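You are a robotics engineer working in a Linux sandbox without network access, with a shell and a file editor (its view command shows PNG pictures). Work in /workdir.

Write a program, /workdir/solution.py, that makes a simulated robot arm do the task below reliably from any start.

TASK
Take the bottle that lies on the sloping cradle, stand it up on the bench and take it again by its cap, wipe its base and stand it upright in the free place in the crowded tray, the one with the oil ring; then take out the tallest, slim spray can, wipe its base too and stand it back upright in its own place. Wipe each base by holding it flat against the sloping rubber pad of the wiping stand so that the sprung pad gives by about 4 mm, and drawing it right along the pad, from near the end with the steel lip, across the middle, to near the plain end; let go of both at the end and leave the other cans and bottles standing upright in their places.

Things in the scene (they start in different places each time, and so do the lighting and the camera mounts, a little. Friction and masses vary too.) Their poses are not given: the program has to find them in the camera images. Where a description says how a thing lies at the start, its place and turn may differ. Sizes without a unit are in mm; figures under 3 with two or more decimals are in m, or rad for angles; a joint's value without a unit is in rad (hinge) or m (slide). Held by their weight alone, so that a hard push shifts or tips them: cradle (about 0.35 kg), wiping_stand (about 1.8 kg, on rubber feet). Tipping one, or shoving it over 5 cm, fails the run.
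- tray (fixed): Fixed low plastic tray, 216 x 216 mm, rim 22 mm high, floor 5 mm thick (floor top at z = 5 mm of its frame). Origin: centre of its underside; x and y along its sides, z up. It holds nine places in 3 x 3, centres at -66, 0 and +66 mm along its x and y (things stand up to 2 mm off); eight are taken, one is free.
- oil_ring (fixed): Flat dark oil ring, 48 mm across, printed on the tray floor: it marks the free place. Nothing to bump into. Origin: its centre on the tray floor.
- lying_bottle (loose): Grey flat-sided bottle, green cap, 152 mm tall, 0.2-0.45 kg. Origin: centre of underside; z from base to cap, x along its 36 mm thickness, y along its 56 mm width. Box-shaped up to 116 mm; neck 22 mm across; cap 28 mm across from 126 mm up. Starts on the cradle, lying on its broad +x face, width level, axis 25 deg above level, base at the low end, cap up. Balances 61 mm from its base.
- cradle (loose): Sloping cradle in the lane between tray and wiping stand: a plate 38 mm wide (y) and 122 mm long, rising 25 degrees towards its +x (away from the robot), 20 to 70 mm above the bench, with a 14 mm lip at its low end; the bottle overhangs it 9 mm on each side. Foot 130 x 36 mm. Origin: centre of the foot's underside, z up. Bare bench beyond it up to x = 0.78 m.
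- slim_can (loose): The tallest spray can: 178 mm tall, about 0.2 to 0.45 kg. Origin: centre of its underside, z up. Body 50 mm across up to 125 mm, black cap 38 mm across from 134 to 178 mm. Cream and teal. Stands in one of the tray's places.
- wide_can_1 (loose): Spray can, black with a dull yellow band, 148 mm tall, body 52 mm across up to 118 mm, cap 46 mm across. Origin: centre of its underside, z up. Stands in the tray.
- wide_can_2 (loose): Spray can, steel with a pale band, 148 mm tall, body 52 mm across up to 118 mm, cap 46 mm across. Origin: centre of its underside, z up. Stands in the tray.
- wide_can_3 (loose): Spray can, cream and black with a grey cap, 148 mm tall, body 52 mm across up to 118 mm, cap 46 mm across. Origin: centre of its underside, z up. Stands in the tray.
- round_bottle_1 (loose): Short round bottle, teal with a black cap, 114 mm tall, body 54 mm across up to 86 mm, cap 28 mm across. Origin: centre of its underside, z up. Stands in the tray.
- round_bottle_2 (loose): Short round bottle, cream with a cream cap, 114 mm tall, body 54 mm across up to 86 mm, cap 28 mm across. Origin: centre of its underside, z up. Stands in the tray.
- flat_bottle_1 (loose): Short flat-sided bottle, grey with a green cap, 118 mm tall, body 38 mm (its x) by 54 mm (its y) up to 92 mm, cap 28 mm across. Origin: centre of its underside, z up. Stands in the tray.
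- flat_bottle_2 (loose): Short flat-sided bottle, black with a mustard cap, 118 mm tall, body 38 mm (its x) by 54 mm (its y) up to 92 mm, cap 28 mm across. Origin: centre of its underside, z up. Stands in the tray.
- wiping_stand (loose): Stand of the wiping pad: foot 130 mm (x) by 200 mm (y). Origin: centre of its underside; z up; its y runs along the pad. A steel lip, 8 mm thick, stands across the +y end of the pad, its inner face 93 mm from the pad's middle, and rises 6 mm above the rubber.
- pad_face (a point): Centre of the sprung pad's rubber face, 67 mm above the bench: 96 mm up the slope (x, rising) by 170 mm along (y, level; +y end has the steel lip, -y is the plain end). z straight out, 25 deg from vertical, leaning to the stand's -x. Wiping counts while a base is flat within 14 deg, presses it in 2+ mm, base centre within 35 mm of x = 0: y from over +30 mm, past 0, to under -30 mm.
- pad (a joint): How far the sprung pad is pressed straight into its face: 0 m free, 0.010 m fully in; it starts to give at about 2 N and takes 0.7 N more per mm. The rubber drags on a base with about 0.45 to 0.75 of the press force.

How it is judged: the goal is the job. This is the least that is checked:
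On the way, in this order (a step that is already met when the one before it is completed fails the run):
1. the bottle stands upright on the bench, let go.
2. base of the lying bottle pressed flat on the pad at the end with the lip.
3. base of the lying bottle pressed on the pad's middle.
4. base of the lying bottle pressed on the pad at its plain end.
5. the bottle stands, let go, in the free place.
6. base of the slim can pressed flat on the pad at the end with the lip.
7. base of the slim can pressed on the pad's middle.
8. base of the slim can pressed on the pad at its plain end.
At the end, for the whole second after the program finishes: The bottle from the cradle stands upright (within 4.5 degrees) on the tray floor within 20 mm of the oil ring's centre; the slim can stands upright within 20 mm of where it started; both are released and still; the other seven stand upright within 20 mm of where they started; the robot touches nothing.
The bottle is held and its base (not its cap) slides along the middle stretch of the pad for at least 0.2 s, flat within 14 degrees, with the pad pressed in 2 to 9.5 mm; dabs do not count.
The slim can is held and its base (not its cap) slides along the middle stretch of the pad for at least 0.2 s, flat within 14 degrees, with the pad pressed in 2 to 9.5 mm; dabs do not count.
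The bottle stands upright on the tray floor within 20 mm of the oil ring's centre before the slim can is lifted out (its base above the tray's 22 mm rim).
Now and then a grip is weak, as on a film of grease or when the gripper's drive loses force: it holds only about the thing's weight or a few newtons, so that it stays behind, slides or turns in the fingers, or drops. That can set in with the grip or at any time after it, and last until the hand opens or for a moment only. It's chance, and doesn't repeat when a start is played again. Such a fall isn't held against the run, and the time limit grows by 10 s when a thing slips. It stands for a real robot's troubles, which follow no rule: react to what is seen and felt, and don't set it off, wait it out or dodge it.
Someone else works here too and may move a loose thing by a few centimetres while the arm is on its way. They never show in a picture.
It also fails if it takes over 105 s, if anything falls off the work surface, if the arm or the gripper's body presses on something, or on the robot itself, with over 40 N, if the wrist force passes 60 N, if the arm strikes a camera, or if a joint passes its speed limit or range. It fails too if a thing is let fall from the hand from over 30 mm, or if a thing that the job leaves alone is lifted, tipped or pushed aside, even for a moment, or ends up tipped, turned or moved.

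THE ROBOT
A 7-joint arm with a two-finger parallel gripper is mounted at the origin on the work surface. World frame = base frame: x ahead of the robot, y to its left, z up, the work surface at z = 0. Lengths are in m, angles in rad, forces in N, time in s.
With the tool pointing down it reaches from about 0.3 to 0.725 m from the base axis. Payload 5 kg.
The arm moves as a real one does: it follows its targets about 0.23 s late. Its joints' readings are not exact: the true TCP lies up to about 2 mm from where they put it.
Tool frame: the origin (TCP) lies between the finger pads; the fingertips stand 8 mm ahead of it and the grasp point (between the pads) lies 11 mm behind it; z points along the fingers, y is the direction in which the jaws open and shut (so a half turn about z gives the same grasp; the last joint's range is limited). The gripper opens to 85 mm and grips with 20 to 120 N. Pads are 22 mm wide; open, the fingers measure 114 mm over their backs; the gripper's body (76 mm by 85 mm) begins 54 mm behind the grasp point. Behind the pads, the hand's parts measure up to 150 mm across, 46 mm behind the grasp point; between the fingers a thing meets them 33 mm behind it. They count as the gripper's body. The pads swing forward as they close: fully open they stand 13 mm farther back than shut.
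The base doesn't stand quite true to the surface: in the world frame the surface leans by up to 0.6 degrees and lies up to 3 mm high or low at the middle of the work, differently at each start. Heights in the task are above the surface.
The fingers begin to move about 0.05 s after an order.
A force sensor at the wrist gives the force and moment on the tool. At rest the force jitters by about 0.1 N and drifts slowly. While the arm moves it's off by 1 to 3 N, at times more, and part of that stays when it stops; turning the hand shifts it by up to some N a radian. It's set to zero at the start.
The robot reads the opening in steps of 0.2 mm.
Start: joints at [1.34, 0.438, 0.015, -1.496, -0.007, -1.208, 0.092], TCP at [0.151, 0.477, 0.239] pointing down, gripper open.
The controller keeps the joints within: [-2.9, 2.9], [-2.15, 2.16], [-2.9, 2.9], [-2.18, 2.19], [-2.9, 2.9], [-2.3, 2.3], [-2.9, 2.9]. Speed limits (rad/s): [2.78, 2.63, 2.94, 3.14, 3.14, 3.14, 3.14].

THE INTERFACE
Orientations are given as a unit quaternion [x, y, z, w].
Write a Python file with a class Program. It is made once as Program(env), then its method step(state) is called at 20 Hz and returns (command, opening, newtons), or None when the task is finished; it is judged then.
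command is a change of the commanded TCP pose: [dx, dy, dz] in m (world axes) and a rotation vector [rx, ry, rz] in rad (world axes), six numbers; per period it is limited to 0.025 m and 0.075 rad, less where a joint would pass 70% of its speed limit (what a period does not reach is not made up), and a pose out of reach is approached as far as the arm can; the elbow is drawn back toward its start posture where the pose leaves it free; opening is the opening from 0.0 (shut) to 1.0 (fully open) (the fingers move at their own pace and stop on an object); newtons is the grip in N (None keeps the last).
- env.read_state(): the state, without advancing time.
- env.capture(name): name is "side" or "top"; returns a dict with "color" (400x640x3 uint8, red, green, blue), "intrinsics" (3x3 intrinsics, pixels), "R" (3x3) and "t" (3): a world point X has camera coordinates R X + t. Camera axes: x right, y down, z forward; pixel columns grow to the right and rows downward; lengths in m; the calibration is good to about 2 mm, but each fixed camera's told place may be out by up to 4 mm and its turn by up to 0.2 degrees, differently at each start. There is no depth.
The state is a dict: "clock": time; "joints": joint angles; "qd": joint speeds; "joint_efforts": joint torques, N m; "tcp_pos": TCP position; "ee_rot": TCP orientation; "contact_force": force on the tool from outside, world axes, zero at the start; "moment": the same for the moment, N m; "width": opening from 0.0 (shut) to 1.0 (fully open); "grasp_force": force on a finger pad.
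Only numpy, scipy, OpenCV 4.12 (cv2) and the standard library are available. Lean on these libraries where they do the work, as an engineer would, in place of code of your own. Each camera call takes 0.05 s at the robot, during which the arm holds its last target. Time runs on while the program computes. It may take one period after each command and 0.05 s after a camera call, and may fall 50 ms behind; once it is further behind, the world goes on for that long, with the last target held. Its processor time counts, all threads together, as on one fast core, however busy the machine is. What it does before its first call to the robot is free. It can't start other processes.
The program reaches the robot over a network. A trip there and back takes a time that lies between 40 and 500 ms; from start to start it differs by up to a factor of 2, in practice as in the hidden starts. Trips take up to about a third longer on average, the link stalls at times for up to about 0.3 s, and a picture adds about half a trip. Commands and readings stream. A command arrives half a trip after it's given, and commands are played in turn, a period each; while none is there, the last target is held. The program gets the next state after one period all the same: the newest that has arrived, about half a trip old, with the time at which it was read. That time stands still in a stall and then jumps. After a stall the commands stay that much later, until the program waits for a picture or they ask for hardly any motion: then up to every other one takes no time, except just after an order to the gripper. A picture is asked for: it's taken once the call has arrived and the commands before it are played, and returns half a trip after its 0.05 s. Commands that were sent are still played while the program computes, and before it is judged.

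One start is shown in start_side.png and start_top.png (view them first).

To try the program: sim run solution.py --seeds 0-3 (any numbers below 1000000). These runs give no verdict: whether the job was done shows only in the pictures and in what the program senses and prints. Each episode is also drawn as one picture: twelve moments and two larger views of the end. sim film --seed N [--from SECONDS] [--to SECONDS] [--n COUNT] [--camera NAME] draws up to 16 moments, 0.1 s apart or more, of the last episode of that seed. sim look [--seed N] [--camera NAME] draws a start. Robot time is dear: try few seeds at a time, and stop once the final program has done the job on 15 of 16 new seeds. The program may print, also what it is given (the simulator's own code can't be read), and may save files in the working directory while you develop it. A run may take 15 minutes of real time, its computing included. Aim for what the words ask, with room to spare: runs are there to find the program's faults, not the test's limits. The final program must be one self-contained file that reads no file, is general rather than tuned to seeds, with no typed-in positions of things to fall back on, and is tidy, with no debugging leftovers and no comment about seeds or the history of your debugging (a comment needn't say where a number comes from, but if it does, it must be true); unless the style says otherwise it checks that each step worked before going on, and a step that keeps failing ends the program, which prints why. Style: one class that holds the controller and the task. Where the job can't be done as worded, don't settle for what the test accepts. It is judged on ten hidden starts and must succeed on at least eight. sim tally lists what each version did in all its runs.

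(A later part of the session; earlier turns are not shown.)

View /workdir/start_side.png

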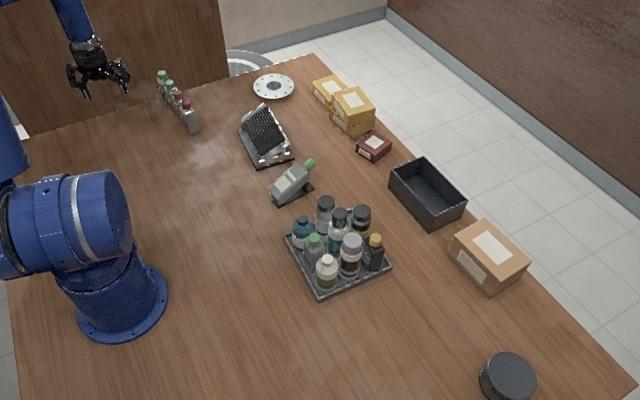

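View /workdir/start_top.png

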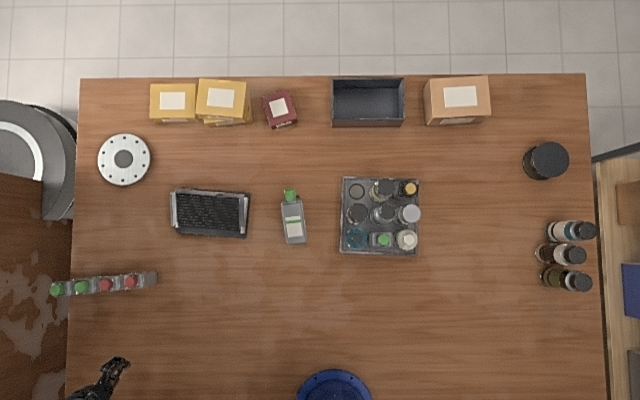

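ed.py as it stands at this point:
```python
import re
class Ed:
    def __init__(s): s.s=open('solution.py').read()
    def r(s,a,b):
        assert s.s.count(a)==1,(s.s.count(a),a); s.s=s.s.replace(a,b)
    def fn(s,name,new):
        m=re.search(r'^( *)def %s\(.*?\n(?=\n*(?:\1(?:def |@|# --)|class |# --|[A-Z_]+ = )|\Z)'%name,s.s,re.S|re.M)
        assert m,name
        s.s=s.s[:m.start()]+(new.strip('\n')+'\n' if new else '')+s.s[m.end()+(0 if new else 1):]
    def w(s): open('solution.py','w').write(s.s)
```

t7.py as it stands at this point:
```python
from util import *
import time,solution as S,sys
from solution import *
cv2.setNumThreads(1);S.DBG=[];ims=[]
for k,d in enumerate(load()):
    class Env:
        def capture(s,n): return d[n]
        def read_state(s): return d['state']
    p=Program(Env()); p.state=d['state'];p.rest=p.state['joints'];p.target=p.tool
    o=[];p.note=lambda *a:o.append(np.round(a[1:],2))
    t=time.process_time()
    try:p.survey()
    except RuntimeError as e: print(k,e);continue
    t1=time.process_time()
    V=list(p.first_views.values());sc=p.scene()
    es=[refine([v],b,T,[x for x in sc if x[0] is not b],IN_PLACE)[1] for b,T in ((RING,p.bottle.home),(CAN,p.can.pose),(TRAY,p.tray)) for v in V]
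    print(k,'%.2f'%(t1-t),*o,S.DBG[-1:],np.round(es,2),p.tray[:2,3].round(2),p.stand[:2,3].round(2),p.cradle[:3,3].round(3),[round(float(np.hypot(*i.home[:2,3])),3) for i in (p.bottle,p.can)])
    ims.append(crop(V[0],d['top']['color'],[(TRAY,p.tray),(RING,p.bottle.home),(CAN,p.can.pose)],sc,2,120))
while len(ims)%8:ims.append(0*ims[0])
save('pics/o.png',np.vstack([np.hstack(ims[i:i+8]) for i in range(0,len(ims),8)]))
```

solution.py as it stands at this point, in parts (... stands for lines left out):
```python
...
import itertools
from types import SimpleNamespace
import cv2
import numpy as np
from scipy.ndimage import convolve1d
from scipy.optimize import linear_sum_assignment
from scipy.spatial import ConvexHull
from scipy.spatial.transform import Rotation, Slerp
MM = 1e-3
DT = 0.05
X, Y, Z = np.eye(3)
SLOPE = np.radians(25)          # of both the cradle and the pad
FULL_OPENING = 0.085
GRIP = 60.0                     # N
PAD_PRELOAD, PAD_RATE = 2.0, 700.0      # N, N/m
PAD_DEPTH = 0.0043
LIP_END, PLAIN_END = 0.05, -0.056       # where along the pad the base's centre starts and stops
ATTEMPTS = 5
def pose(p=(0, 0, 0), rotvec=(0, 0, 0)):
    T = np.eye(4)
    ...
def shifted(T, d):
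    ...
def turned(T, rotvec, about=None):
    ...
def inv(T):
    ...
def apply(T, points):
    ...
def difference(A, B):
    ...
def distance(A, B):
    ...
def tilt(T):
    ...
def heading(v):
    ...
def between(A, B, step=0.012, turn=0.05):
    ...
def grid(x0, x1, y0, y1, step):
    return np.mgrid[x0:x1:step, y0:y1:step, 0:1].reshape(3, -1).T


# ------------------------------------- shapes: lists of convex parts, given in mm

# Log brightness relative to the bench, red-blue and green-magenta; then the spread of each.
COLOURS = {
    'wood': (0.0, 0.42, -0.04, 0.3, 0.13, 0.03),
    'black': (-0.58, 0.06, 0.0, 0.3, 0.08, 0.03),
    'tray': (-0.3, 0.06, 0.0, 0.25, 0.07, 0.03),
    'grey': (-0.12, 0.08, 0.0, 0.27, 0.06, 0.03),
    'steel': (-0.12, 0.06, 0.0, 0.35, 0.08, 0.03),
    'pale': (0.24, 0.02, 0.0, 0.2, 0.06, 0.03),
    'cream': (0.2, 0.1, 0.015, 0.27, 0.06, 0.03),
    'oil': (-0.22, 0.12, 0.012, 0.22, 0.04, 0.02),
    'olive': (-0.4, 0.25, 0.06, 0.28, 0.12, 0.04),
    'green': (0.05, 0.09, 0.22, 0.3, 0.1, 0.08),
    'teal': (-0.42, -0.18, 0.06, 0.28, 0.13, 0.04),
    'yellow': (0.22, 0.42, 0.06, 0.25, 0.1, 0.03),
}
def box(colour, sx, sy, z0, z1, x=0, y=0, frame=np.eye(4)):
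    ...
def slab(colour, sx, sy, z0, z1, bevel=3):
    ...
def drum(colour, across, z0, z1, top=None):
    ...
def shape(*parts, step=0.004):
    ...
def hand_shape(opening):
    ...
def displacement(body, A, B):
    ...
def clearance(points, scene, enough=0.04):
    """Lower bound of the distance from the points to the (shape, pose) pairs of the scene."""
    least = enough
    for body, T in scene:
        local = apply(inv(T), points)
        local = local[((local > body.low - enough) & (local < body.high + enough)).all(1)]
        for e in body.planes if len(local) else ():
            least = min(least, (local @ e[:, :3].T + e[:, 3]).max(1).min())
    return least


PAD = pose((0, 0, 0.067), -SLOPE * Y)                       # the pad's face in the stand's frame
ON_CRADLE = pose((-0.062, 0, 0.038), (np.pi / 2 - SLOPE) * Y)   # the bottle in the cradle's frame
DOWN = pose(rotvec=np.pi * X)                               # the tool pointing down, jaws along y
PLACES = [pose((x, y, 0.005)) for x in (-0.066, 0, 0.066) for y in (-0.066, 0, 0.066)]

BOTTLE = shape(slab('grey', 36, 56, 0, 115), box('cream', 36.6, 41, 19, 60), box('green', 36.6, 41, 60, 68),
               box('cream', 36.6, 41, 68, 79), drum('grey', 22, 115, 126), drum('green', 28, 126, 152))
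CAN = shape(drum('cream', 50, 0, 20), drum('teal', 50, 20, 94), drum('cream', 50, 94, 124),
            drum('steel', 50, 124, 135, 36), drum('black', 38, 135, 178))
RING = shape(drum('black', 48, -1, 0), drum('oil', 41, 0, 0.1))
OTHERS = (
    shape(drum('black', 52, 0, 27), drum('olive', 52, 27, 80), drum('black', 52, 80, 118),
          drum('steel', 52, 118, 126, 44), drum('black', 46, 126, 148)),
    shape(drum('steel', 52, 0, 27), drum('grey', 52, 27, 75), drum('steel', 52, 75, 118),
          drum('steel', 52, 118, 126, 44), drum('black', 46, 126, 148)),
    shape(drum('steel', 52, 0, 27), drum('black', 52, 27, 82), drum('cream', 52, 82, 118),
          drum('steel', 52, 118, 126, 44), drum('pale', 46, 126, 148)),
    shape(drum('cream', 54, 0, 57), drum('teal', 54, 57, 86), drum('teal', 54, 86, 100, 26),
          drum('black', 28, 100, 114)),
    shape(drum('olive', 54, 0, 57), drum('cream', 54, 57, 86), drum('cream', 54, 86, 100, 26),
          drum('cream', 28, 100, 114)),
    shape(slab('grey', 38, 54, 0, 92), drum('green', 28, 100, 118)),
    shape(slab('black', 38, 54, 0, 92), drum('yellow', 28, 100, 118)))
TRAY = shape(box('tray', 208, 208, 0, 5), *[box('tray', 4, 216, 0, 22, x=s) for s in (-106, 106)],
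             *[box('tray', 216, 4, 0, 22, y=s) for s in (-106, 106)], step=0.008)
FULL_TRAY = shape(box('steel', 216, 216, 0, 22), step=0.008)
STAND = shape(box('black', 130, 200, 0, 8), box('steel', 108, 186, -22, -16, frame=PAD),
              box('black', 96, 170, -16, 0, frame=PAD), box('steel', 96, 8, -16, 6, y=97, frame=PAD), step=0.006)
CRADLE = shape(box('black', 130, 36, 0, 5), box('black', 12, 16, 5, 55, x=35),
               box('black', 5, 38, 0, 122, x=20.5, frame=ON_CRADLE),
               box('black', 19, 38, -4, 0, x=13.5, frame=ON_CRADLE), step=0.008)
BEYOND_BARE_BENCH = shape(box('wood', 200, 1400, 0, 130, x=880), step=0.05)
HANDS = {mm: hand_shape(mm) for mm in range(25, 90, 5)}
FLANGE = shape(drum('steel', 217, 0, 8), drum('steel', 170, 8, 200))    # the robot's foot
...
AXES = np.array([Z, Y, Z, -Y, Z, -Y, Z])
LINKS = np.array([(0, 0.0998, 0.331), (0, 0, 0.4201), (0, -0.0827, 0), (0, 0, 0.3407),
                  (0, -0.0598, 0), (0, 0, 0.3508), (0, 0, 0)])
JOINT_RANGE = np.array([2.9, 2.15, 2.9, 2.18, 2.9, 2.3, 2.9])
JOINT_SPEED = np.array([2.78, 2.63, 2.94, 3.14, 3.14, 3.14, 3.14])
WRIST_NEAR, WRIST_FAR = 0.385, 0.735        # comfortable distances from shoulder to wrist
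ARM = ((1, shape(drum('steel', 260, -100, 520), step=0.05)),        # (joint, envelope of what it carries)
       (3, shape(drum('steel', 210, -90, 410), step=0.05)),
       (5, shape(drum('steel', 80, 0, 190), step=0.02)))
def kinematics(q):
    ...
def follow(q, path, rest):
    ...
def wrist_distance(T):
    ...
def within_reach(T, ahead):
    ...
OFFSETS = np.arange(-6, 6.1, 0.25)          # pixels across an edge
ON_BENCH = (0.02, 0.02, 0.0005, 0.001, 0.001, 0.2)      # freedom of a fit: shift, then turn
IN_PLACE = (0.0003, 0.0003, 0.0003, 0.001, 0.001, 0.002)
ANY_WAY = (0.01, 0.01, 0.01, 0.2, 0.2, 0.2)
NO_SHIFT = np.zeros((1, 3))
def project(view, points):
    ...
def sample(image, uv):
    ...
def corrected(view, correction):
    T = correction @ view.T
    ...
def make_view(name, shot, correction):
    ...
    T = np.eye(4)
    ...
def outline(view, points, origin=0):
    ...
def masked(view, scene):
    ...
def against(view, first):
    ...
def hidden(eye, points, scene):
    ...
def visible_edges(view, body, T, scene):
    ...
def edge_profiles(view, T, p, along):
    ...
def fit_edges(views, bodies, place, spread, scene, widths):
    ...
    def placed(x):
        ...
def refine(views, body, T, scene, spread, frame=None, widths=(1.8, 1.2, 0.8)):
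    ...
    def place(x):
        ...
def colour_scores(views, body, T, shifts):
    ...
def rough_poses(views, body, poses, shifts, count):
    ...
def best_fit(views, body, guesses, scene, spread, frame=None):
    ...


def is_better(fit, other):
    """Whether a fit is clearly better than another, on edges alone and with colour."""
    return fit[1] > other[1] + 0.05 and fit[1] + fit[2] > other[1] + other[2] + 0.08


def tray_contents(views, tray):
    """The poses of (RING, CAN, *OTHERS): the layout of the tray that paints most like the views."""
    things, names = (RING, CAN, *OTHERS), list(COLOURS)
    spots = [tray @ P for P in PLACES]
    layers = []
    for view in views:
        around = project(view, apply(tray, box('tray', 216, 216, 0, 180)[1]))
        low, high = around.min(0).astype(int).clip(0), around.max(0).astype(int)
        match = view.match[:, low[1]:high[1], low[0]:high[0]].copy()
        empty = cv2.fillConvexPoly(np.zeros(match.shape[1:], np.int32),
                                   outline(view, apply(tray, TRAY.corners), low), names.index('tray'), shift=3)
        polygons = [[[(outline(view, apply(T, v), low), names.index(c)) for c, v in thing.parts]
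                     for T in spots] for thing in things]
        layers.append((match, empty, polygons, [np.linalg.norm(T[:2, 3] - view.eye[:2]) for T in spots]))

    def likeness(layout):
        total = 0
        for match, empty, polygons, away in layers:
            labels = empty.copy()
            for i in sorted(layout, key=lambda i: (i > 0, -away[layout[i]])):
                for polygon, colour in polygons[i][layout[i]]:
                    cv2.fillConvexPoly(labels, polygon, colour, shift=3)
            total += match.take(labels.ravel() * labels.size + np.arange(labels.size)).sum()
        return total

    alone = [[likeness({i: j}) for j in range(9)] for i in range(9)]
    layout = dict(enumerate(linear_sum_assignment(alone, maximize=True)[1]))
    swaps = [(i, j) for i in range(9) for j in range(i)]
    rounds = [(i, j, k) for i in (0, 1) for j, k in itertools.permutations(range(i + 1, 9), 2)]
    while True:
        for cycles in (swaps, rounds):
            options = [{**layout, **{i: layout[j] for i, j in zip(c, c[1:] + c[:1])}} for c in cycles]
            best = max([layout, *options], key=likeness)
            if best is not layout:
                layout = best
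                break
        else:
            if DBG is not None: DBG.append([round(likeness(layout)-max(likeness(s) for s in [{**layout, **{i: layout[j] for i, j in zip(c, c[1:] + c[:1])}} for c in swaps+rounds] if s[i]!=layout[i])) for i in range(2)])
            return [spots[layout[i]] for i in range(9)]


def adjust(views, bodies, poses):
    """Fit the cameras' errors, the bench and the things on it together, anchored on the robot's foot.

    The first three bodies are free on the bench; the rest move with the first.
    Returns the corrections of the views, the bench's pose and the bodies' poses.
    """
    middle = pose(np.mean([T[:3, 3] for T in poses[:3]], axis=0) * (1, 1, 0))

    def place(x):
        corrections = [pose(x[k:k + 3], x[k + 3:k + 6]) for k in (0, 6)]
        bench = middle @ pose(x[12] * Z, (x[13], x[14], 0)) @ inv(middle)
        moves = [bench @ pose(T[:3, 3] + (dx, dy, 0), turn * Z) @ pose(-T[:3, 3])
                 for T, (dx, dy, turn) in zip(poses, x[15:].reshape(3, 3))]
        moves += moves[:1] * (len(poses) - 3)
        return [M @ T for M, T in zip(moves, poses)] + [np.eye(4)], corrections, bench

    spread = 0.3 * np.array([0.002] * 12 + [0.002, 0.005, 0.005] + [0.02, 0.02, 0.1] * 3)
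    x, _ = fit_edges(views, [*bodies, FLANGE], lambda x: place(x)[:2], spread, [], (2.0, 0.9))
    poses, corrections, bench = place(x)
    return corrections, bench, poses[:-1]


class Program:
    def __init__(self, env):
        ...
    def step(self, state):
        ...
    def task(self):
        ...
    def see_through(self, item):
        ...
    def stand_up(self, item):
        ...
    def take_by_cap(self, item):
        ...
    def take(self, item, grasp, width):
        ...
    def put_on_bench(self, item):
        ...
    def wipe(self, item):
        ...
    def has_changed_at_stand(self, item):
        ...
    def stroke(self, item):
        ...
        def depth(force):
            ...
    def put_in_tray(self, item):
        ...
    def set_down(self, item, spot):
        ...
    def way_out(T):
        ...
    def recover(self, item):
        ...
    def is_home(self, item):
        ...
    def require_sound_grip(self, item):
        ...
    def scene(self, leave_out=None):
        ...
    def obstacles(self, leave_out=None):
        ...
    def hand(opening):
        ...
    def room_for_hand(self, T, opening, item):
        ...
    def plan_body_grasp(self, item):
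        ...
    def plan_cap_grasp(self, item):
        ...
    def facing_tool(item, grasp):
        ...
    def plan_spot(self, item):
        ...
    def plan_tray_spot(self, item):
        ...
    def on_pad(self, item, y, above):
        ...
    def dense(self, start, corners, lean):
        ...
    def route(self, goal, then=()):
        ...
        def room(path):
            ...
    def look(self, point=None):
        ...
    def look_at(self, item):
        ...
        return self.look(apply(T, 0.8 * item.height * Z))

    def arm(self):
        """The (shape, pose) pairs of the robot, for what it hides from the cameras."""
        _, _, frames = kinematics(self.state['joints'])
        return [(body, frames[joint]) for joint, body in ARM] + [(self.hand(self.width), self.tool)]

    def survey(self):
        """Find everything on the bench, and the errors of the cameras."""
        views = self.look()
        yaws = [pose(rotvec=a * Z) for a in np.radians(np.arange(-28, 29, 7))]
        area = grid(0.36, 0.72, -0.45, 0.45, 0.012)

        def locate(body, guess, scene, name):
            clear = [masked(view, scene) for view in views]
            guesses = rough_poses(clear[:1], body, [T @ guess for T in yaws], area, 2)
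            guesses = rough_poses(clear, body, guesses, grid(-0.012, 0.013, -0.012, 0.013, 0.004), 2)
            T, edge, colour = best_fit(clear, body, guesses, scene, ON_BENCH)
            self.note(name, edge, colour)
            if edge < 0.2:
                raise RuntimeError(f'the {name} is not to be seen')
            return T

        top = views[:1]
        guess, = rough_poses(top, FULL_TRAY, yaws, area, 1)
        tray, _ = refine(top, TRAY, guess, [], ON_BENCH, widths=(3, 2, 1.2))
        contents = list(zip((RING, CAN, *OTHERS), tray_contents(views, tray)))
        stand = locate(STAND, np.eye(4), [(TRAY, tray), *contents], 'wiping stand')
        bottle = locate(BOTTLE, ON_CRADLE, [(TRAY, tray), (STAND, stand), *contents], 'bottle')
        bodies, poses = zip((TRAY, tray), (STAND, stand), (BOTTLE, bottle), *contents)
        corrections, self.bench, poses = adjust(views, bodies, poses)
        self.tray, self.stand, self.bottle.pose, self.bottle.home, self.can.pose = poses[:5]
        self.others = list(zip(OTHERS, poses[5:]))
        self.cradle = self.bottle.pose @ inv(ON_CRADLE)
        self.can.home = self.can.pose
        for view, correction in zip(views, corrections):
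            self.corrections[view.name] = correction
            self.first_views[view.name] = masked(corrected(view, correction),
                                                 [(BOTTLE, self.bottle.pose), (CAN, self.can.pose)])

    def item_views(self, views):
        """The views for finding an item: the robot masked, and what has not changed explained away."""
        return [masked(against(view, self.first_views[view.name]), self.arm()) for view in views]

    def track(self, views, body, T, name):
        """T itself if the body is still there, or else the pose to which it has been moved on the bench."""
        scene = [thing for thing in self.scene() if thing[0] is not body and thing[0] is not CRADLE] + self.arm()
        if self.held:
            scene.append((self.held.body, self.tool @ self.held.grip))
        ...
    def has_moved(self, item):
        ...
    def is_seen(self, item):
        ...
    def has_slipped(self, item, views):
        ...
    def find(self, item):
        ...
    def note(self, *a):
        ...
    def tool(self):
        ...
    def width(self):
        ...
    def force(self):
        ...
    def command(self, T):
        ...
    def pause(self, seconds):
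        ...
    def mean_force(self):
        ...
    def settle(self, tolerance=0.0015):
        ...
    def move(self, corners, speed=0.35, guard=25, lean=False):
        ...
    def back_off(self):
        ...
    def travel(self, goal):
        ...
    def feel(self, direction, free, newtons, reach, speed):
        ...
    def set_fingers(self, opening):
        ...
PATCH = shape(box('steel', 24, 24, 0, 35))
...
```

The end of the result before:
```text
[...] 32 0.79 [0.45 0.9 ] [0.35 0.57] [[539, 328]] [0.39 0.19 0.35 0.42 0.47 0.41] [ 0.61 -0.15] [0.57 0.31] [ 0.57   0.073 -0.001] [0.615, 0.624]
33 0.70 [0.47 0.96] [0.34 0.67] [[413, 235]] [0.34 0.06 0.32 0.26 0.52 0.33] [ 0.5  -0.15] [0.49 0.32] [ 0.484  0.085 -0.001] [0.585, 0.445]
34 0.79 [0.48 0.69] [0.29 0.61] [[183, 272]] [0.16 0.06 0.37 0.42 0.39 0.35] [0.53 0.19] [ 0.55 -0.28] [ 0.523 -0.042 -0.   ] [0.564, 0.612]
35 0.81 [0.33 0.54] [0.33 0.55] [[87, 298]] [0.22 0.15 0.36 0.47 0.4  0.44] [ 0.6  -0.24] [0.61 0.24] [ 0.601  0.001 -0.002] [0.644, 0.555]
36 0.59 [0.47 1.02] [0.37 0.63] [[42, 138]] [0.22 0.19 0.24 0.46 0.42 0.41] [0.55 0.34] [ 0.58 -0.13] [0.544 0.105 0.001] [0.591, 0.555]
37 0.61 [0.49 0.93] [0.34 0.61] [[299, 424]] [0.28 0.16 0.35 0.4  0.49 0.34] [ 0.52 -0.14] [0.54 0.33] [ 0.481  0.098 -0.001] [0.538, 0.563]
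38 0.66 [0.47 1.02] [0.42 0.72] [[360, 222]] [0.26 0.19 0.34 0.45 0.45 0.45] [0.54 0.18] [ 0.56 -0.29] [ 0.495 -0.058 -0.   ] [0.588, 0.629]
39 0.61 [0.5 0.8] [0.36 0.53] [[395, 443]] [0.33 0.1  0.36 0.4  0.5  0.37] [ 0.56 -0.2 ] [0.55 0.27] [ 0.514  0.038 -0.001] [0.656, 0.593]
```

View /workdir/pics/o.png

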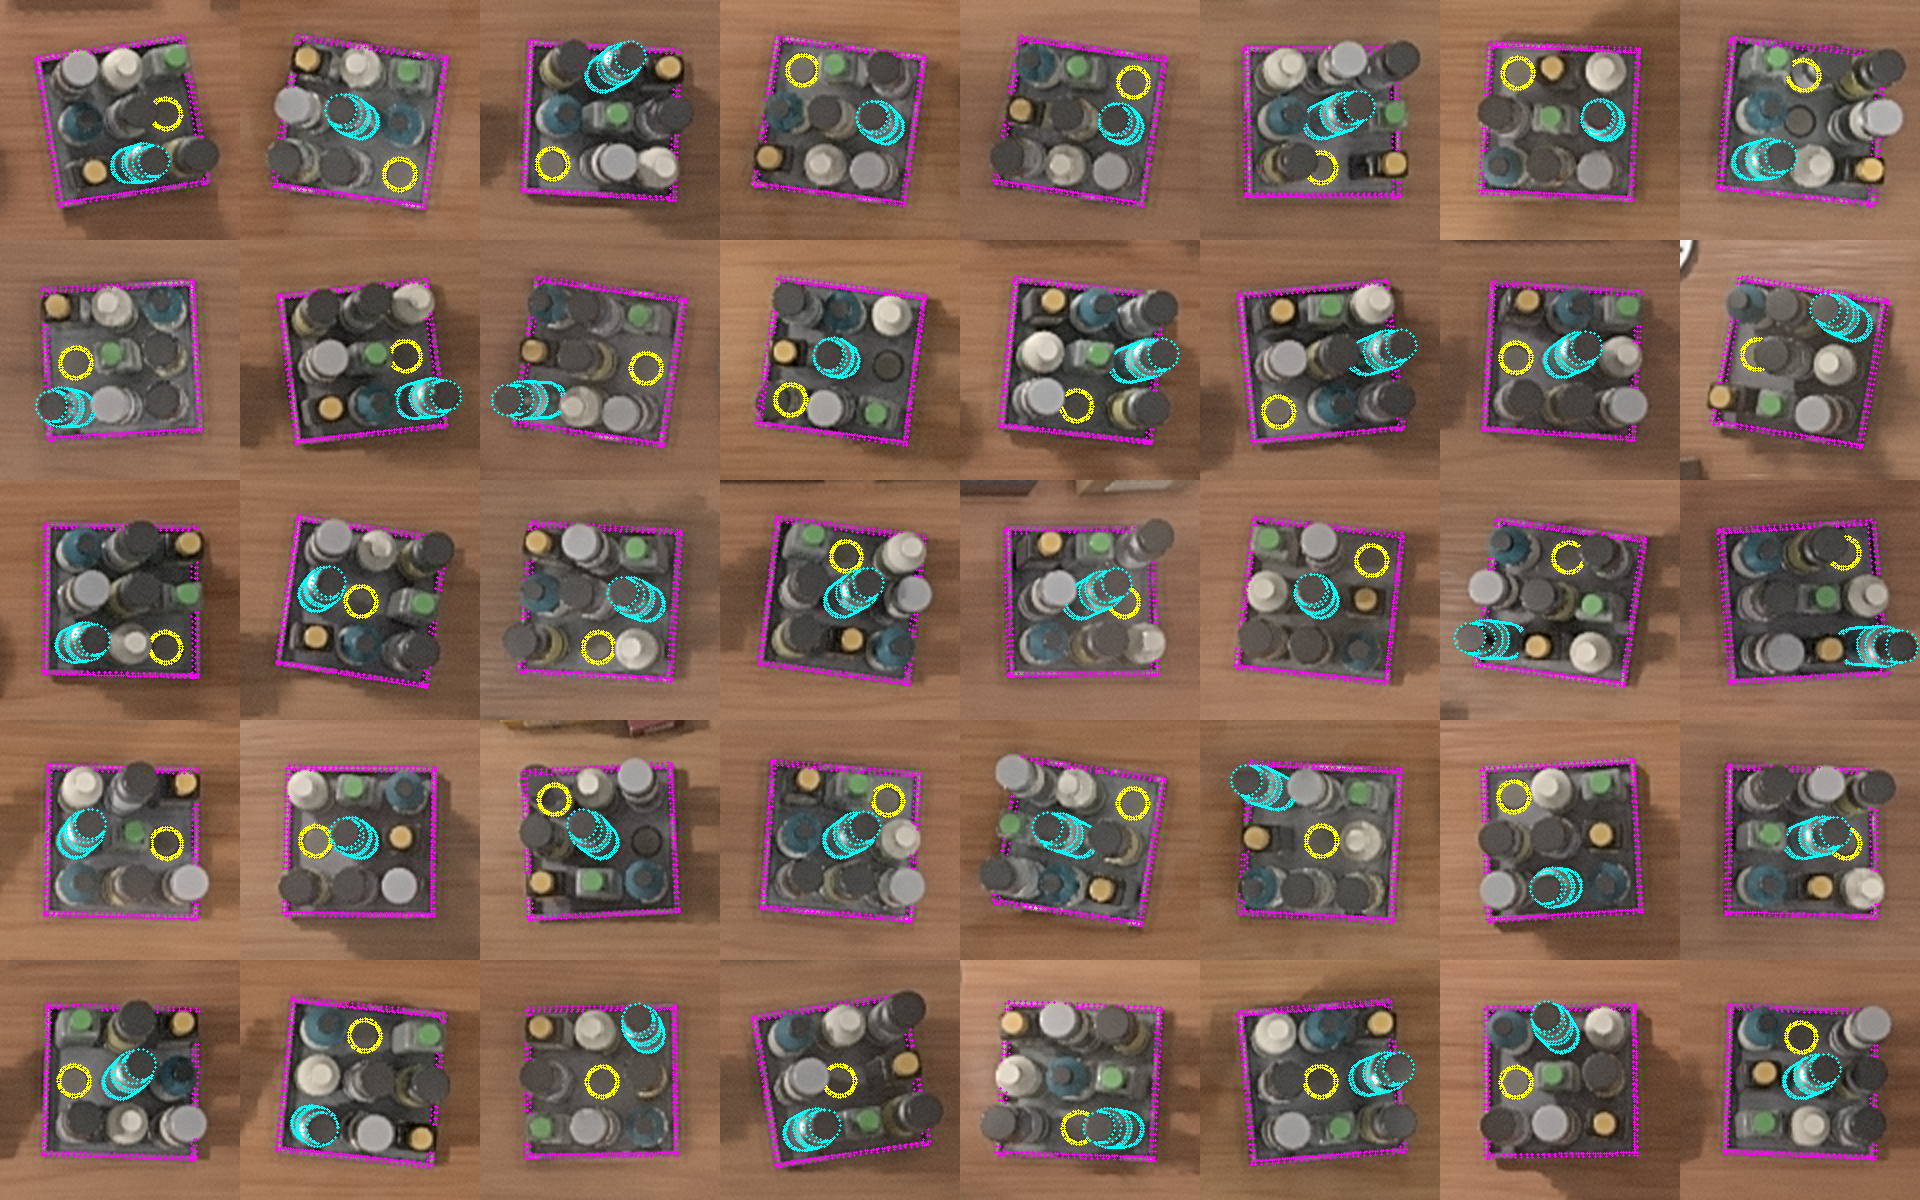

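```bash
cd /workdir; python3 - <<'E'
from ed import *
e=Ed()
e.r("'oil': (-0.22, 0.12, 0.012, 0.22, 0.04, 0.02)","'oil': (-0.42, 0.11, 0.01, 0.35, 0.05, 0.02)")
e.r("'tray': (-0.3, 0.06, 0.0, 0.25, 0.07, 0.03)","'tray': (-0.4, 0.06, 0.0, 0.33, 0.07, 0.03)")
e.r("def tray_contents(",'''def around(view, T, radii, z):
    """The picture's channels on level circles about the axis of T: radius x angle x channel."""
    a = np.linspace(0, 2 * np.pi, 36, endpoint=False)
    circles = np.multiply.outer(radii, np.c_[np.cos(a), np.sin(a), 0 * a]) + z * Z
    return sample(view.image, project(view, apply(T, circles)))


def ring_evidence(view, T):
    """How much of a thin dark circle with an even inside shows at T (0 to 1)."""
    core, inside, line, outside = around(view, T, MM * np.array([10, 16.5, 22, 28]), 0)[..., 0]
    dip = np.minimum(inside, outside) - line - np.abs(inside - core)
    return np.clip(dip / (inside + 15) / 0.08, 0, 1).mean()


def cap_evidence(view, thing, T):
    """How much of the rim of the thing's even, round top shows when it stands at T (0 to 1)."""
    radius = thing.parts[-1][1][:, 0].max()
    core, inside, outside = around(view, T, np.array([0.3 * radius, radius - 0.005, radius + 0.004]), thing.high[2])
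    step = np.linalg.norm(outside - inside, axis=1) - 2 * np.linalg.norm(inside - core.mean(0), axis=1)
    return np.clip(step / (inside[:, 0] + 15) / 0.15, 0, 1).mean()


def tray_contents(''')
e.r("around = project(view, apply(tray, box('tray', 216, 216, 0, 180)[1]))\n        low, high = around.min(0).astype(int).clip(0), around.max(0).astype(int)","extent = project(view, apply(tray, FULL_TRAY.corners))\n        low, high = extent.min(0).astype(int).clip(0), extent.max(0).astype(int)")
e.r("FULL_TRAY = shape(box('steel', 216, 216, 0, 22), step=0.008)","TRAY_BLOCK = shape(box('steel', 216, 216, 0, 22), step=0.008)\nFULL_TRAY = shape(box('steel', 190, 190, 30, 178), step=0.02)       # the space its contents may take")
e.r("apply(tray, FULL_TRAY.corners)","apply(tray, np.vstack([TRAY.corners, FULL_TRAY.corners]))")
e.r("""    def likeness(layout):
        total = 0
""","""    evidence = np.sum([[[2 * ring_evidence(view, T) if thing is RING else cap_evidence(view, thing, T)
                         for T in spots] for thing in things] for view in views], axis=0)

    def likeness(layout):
        total = 200 * sum(evidence[i, j] for i, j in layout.items())
""")
e.r("            return [spots[layout[i]] for i in range(9)]\n","            if DBG is not None: DBG[-1]+=[np.round([evidence[i,layout[i]],np.delete(evidence[i],layout[i]).max()],2) for i in (0,1)]\n            return [spots[layout[i]] for i in range(9)]\n")
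e.fn('survey','''
    def survey(self):
        """Find everything on the bench, and the errors of the cameras."""
        views = self.look()
        yaws = [pose(rotvec=a * Z) for a in np.radians(np.arange(-28, 29, 7))]
        area = grid(0.36, 0.72, -0.5, 0.5, 0.012)

        def locate(body, guess, scene, name):
            clear = [masked(view, scene) for view in views]
            guesses = rough_poses([masked(views[0], scene[:-1])], body, [T @ guess for T in yaws], area, 2)
            guesses = rough_poses(clear, body, guesses, grid(-0.012, 0.013, -0.012, 0.013, 0.004), 2)
            T, edge, colour = best_fit(clear, body, guesses, scene, ON_BENCH)
            self.note(name, edge, colour)
            if edge < 0.18:
                raise RuntimeError(f'the {name} is not to be seen')
            return T

        guess, = rough_poses(views[:1], TRAY_BLOCK, yaws, area, 1)
        tray, edge = refine(views[:1], TRAY, guess, [], ON_BENCH, widths=(3, 2, 1.2))
        if edge < 0.18:
            raise RuntimeError('the tray is not to be seen')
        stand = locate(STAND, np.eye(4), [(TRAY, tray), (FULL_TRAY, tray)], 'wiping stand')
        bottle = locate(BOTTLE, ON_CRADLE, [(TRAY, tray), (STAND, stand), (FULL_TRAY, tray)], 'bottle')
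        bodies = TRAY, STAND, BOTTLE
        corrections, _, fitted = adjust(views, bodies, (tray, stand, bottle), [(FULL_TRAY, tray)])
        places = tray_contents([corrected(v, C) for v, C in zip(views, corrections)], fitted[0])
        corrections, self.bench, fitted = adjust(views, (*bodies, RING, CAN, *OTHERS),
                                                 (tray, stand, bottle, *[tray @ P for P in places]), [])
        self.tray, self.stand, self.bottle.pose, self.bottle.home, self.can.pose = fitted[:5]
        self.others = list(zip(OTHERS, fitted[5:]))
        self.cradle = self.bottle.pose @ inv(ON_CRADLE)
        self.can.home = self.can.pose
        for view, correction in zip(views, corrections):
            self.corrections[view.name] = correction
            self.first_views[view.name] = masked(corrected(view, correction),
                                                 [(BOTTLE, self.bottle.pose), (CAN, self.can.pose)])
''')
e.r("def adjust(views, bodies, poses)","def adjust(views, bodies, poses, scene)")
e.r("spread, [], (2.0, 0.9))","spread, scene, (2.0, 0.9))")
e.r("return [spots[layout[i]] for i in range(9)]","return [PLACES[layout[i]] for i in range(9)]")
e.r('"""The poses of (RING, CAN, *OTHERS): the layout of the tray that paints most like the views."""','"""The places of (RING, CAN, *OTHERS): the layout of the tray that paints most like the views."""')
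e.w()
E
export OPENBLAS_NUM_THREADS=1; python3 t7.py | sed 's/array//g'
```

View /workdir/pics/o.png

```text
0 1.30 [0.47 1.08] [0.31 0.53] [[650, 448, ([1.58, 0.46], dtype=float32), ([1.13, 0.72], dtype=float32)]] [0.3  0.25 0.4  0.43 0.47 0.43] [ 0.54 -0.18] [0.55 0.3 ] [ 0.546  0.045 -0.002] [0.605, 0.514]
1 1.18 [0.51 1.25] [0.35 0.71] [[748, 679, ([2.13, 0.26], dtype=float32), ([1.28, 0.51], dtype=float32)]] [0.31 0.24 0.26 0.48 0.45 0.38] [0.55 0.18] [ 0.55 -0.28] [ 0.537 -0.061 -0.   ] [0.488, 0.576]
2 1.60 [0.52 1.02] [0.36 0.62] [[529, 526, ([0.52, 0.2 ], dtype=float32), ([1.28, 0.56], dtype=float32)]] [0.38 0.22 0.4  0.51 0.46 0.46] [ 0.54 -0.21] [0.58 0.27] [ 0.561  0.029 -0.001] [0.496, 0.64]
3 1.70 [0.51 1.23] [0.37 0.72] [[732, 696, ([0.73, 0.21], dtype=float32), ([1.24, 0.76], dtype=float32)]] [0.34 0.   0.29 0.47 0.5  0.39] [0.54 0.23] [ 0.55 -0.23] [0.548 0.011 0.   ] [0.674, 0.553]
4 0.84 [0.43 1.06] [0.36 0.61] [[743, 382, ([2.17, 0.25], dtype=float32), ([1.01, 0.76], dtype=float32)]] [0.29 0.19 0.18 0.35 0.42 0.4 ] [0.52 0.19] [ 0.5  -0.28] [ 0.494 -0.044 -0.001] [0.587, 0.525]
5 1.57 [0.48 1.03] [0.4  0.61] [[699, 1080, ([1.28, 0.3 ], dtype=float32), ([1.36, 0.55], dtype=float32)]] [0.32 0.28 0.34 0.46 0.36 0.41] [ 0.6  -0.31] [0.59 0.16] [ 0.582 -0.06  -0.002] [0.613, 0.671]
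6 1.80 [0.52 0.88] [0.33 0.63] [[915, 587, ([0.84, 0.4 ], dtype=float32), ([1.49, 0.97], dtype=float32)]] [0.31 0.   0.36 0.55 0.46 0.43] [0.54 0.16] [ 0.56 -0.3 ] [ 0.528 -0.059  0.001] [0.652, 0.549]
7 0.99 [0.47 1.03] [0.32 0.59] [[499, 814, ([2.  , 0.29], dtype=float32), ([1.41, 0.59], dtype=float32)]] [0.32 0.24 0.31 0.37 0.42 0.39] [ 0.55 -0.31] [0.56 0.16] [ 0.541 -0.096 -0.   ] [0.631, 0.544]
8 1.60 [0.52 1.06] [0.34 0.63] [[816, 396, ([1.1 , 0.18], dtype=float32), ([1.2 , 0.75], dtype=float32)]] [0.25 0.06 0.3  0.36 0.4  0.31] [0.56 0.2 ] [ 0.59 -0.28] [ 0.549 -0.039 -0.   ] [0.615, 0.554]
9 0.70 [0.36 0.77] [0.32 0.48] [[667, 539, ([1.21, 0.16], dtype=float32), ([1.1 , 0.66], dtype=float32)]] [0.3  0.23 0.35 0.36 0.51 0.32] [ 0.55 -0.19] [0.56 0.26] [ 0.533  0.041 -0.   ] [0.616, 0.559]
10 0.69 [0.35 0.63] [0.28 0.51] [[772, 201, ([1.95, 0.2 ], dtype=float32), ([0.51, 0.33], dtype=float32)]] [0.25 0.17 0.26 0.37 0.36 0.29] [0.53 0.31] [ 0.5  -0.16] [ 0.492  0.096 -0.   ] [0.572, 0.605]
11 0.72 [0.42 0.95] [0.33 0.6 ] [[409, 227, ([1.97, 0.24], dtype=float32), ([0.98, 1.09], dtype=float32)]] [0.28 0.09 0.39 0.26 0.45 0.27] [0.49 0.14] [ 0.49 -0.32] [ 0.497 -0.102 -0.   ] [0.485, 0.508]
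12 0.71 [0.53 1.12] [0.38 0.72] [[780, 561, ([1.7 , 0.33], dtype=float32), ([0.73, 0.5 ], dtype=float32)]] [0.34 0.29 0.47 0.45 0.5  0.43] [ 0.55 -0.21] [0.55 0.27] [ 0.521  0.044 -0.   ] [0.53, 0.613]
13 0.71 [0.46 1.05] [0.36 0.64] [[500, 380, ([0.38, 0.24], dtype=float32), ([1.35, 0.73], dtype=float32)]] [0.39 0.26 0.41 0.47 0.46 0.43] [ 0.57 -0.22] [0.58 0.25] [ 0.513  0.01  -0.001] [0.523, 0.645]
14 1.85 [0.35 0.83] [0.31 0.55] [[710, 613, ([0.71, 0.29], dtype=float32), ([1.65, 0.45], dtype=float32)]] [0.36 0.12 0.41 0.46 0.44 0.39] [ 0.6 -0.2] [0.64 0.27] [ 0.596  0.031 -0.002] [0.616, 0.629]
15 1.73 [0.4  0.85] [0.35 0.57] [[691, 312, ([0.81, 0.15], dtype=float32), ([0.97, 0.53], dtype=float32)]] [0.23 0.17 0.32 0.44 0.36 0.4 ] [0.52 0.36] [ 0.51 -0.12] [ 0.488  0.116 -0.002] [0.68, 0.643]
16 1.86 [0.52 1.1 ] [0.39 0.66] [[828, 361, ([1.93, 0.24], dtype=float32), ([1.09, 0.67], dtype=float32)]] [0.31 0.27 0.39 0.46 0.52 0.42] [ 0.55 -0.24] [0.55 0.23] [0.523 0.009 0.001] [0.572, 0.519]
17 1.86 [0.44 1.  ] [0.35 0.59] [[506, 720, ([1.21, 0.5 ], dtype=float32), ([0.91, 0.4 ], dtype=float32)]] [0.32 0.07 0.39 0.51 0.48 0.45] [ 0.55 -0.17] [0.52 0.3 ] [ 0.491  0.058 -0.   ] [0.577, 0.569]
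18 1.78 [0.46 0.98] [0.37 0.58] [[662, 443, ([1.27, 0.28], dtype=float32), ([1.11, 0.47], dtype=float32)]] [0.24 0.16 0.28 0.49 0.34 0.34] [0.57 0.31] [ 0.53 -0.15] [ 0.548  0.081 -0.001] [0.596, 0.62]
19 2.03 [0.43 0.84] [0.34 0.6 ] [[820, 612, ([0.44, 0.17], dtype=float32), ([1.19, 0.59], dtype=float32)]] [0.3  0.   0.33 0.42 0.48 0.45] [ 0.62 -0.22] [0.62 0.25] [ 0.615  0.011 -0.001] [0.718, 0.653]
20 1.66 [0.51 1.03] [0.39 0.62] [[763, 900, ([1.13, 0.32], dtype=float32), ([1.41, 0.46], dtype=float32)]] [0.15 0.28 0.24 0.47 0.37 0.43] [ 0.63 -0.27] [0.62 0.2 ] [ 0.604 -0.027  0.001] [0.718, 0.689]
21 0.98 [0.42 1.24] [0.3  0.61] [[672, 341, ([1.65, 0.17], dtype=float32), ([1.11, 0.78], dtype=float32)]] [0.23 0.21 0.27 0.47 0.36 0.4 ] [0.57 0.13] [ 0.56 -0.33] [ 0.547 -0.12  -0.002] [0.634, 0.589]
22 1.67 [0.47 1.12] [0.36 0.62] [[543, 174, ([1.35, 0.33], dtype=float32), ([0.65, 0.69], dtype=float32)]] [0.29 0.09 0.36 0.43 0.42 0.34] [0.53 0.31] [ 0.53 -0.15] [ 0.491  0.089 -0.   ] [0.672, 0.612]
23 2.21 [0.5  0.98] [0.35 0.64] [[1200, 637, ([1.05, 0.22], dtype=float32), ([1.34, 0.49], dtype=float32)]] [0.26 0.22 0.44 0.42 0.49 0.36] [ 0.5 -0.3] [0.5  0.15] [ 0.509 -0.08   0.   ] [0.68, 0.577]
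24 2.46 [0.51 1.06] [0.29 0.57] [[899, 717, ([1.96, 0.2 ], dtype=float32), ([1.61, 0.52], dtype=float32)]] [0.34 0.35 0.38 0.47 0.44 0.47] [ 0.6  -0.15] [0.59 0.32] [ 0.589  0.098 -0.002] [0.64, 0.61]
25 2.07 [0.45 0.92] [0.34 0.57] [[573, 115, ([0.59, 0.17], dtype=float32), ([0.41, 0.82], dtype=float32)]] [0.23 0.11 0.25 0.4  0.44 0.33] [0.53 0.16] [ 0.52 -0.31] [ 0.52  -0.078 -0.   ] [0.574, 0.549]
26 1.52 [0.44 1.17] [0.36 0.64] [[457, 488, ([1.6 , 0.25], dtype=float32), ([1.04, 0.62], dtype=float32)]] [0.29 0.27 0.4  0.46 0.44 0.49] [0.63 0.22] [ 0.64 -0.25] [ 0.608 -0.    -0.001] [0.651, 0.664]
27 2.00 [0.54 1.  ] [0.35 0.64] [[1010, 605, ([1.45, 0.2 ], dtype=float32), ([1.54, 0.86], dtype=float32)]] [0.33 0.33 0.38 0.45 0.43 0.38] [ 0.57 -0.17] [0.55 0.29] [ 0.528  0.07  -0.   ] [0.675, 0.594]
28 0.98 [0.6  1.26] [0.39 0.75] [[760, 602, ([1.94, 0.27], dtype=float32), ([1.38, 0.54], dtype=float32)]] [0.3  0.2  0.37 0.5  0.46 0.4 ] [0.58 0.32] [ 0.53 -0.16] [ 0.54   0.081 -0.   ] [0.68, 0.661]
29 0.92 [0.51 1.12] [0.4  0.74] [[706, 353, ([1.17, 0.25], dtype=float32), ([0.86, 0.56], dtype=float32)]] [0.27 0.27 0.36 0.32 0.44 0.28] [0.51 0.23] [ 0.51 -0.24] [ 0.533  0.013 -0.   ] [0.558, 0.649]
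30 0.89 [0.5  1.16] [0.4  0.66] [[723, 486, ([0.7 , 0.19], dtype=float32), ([1.08, 0.54], dtype=float32)]] [0.3  0.2  0.36 0.51 0.45 0.45] [0.51 0.17] [ 0.54 -0.29] [ 0.492 -0.061 -0.001] [0.618, 0.472]
31 1.01 [0.45 1.  ] [0.31 0.52] [[897, 818, ([1.28, 0.37], dtype=float32), ([1.28, 0.52], dtype=float32)]] [0.24 0.31 0.4  0.46 0.4  0.38] [ 0.53 -0.26] [0.54 0.21] [ 0.466 -0.022 -0.001] [0.622, 0.59]
32 1.40 [0.45 0.9 ] [0.35 0.57] [[873, 559, ([0.82, 0.15], dtype=float32), ([1.3 , 0.74], dtype=float32)]] [0.39 0.19 0.35 0.42 0.47 0.41] [ 0.61 -0.15] [0.57 0.31] [ 0.57   0.073 -0.001] [0.615, 0.624]
33 1.37 [0.47 0.96] [0.34 0.67] [[660, 406, ([0.55, 0.25], dtype=float32), ([0.78, 0.85], dtype=float32)]] [0.34 0.06 0.32 0.26 0.52 0.33] [ 0.5  -0.15] [0.49 0.32] [ 0.484  0.085 -0.001] [0.585, 0.445]
34 1.00 [0.48 0.69] [0.29 0.61] [[535, 576, ([1.24, 0.16], dtype=float32), ([1.4 , 0.74], dtype=float32)]] [0.16 0.06 0.37 0.42 0.39 0.35] [0.53 0.19] [ 0.55 -0.28] [ 0.523 -0.042 -0.   ] [0.564, 0.612]
35 1.01 [0.33 0.54] [0.33 0.55] [[474, 646, ([0.69, 0.42], dtype=float32), ([1.05, 0.56], dtype=float32)]] [0.22 0.15 0.36 0.47 0.4  0.44] [ 0.6  -0.24] [0.61 0.24] [ 0.601  0.001 -0.002] [0.644, 0.555]
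36 0.90 [0.47 1.02] [0.37 0.63] [[110, 277, ([0.22, 0.21], dtype=float32), ([0.91, 0.53], dtype=float32)]] [0.22 0.19 0.25 0.46 0.42 0.41] [0.55 0.34] [ 0.58 -0.13] [0.544 0.105 0.001] [0.591, 0.555]
37 0.93 [0.49 0.93] [0.34 0.61] [[719, 522, ([1.34, 0.19], dtype=float32), ([0.55, 0.81], dtype=float32)]] [0.28 0.16 0.35 0.4  0.49 0.34] [ 0.52 -0.14] [0.54 0.33] [ 0.481  0.098 -0.001] [0.538, 0.563]
38 0.91 [0.47 1.02] [0.42 0.72] [[646, 367, ([0.41, 0.16], dtype=float32), ([1.02, 0.95], dtype=float32)]] [0.26 0.19 0.34 0.45 0.45 0.45] [0.54 0.18] [ 0.56 -0.29] [ 0.495 -0.058 -0.   ] [0.588, 0.629]
39 0.94 [0.5 0.8] [0.36 0.53] [[766, 685, ([0.64, 0.08], dtype=float32), ([1.51, 0.42], dtype=float32)]] [0.33 0.1  0.36 0.4  0.5  0.37] [ 0.56 -0.2 ] [0.55 0.27] [ 0.514  0.038 -0.001] [0.656, 0.593]
```

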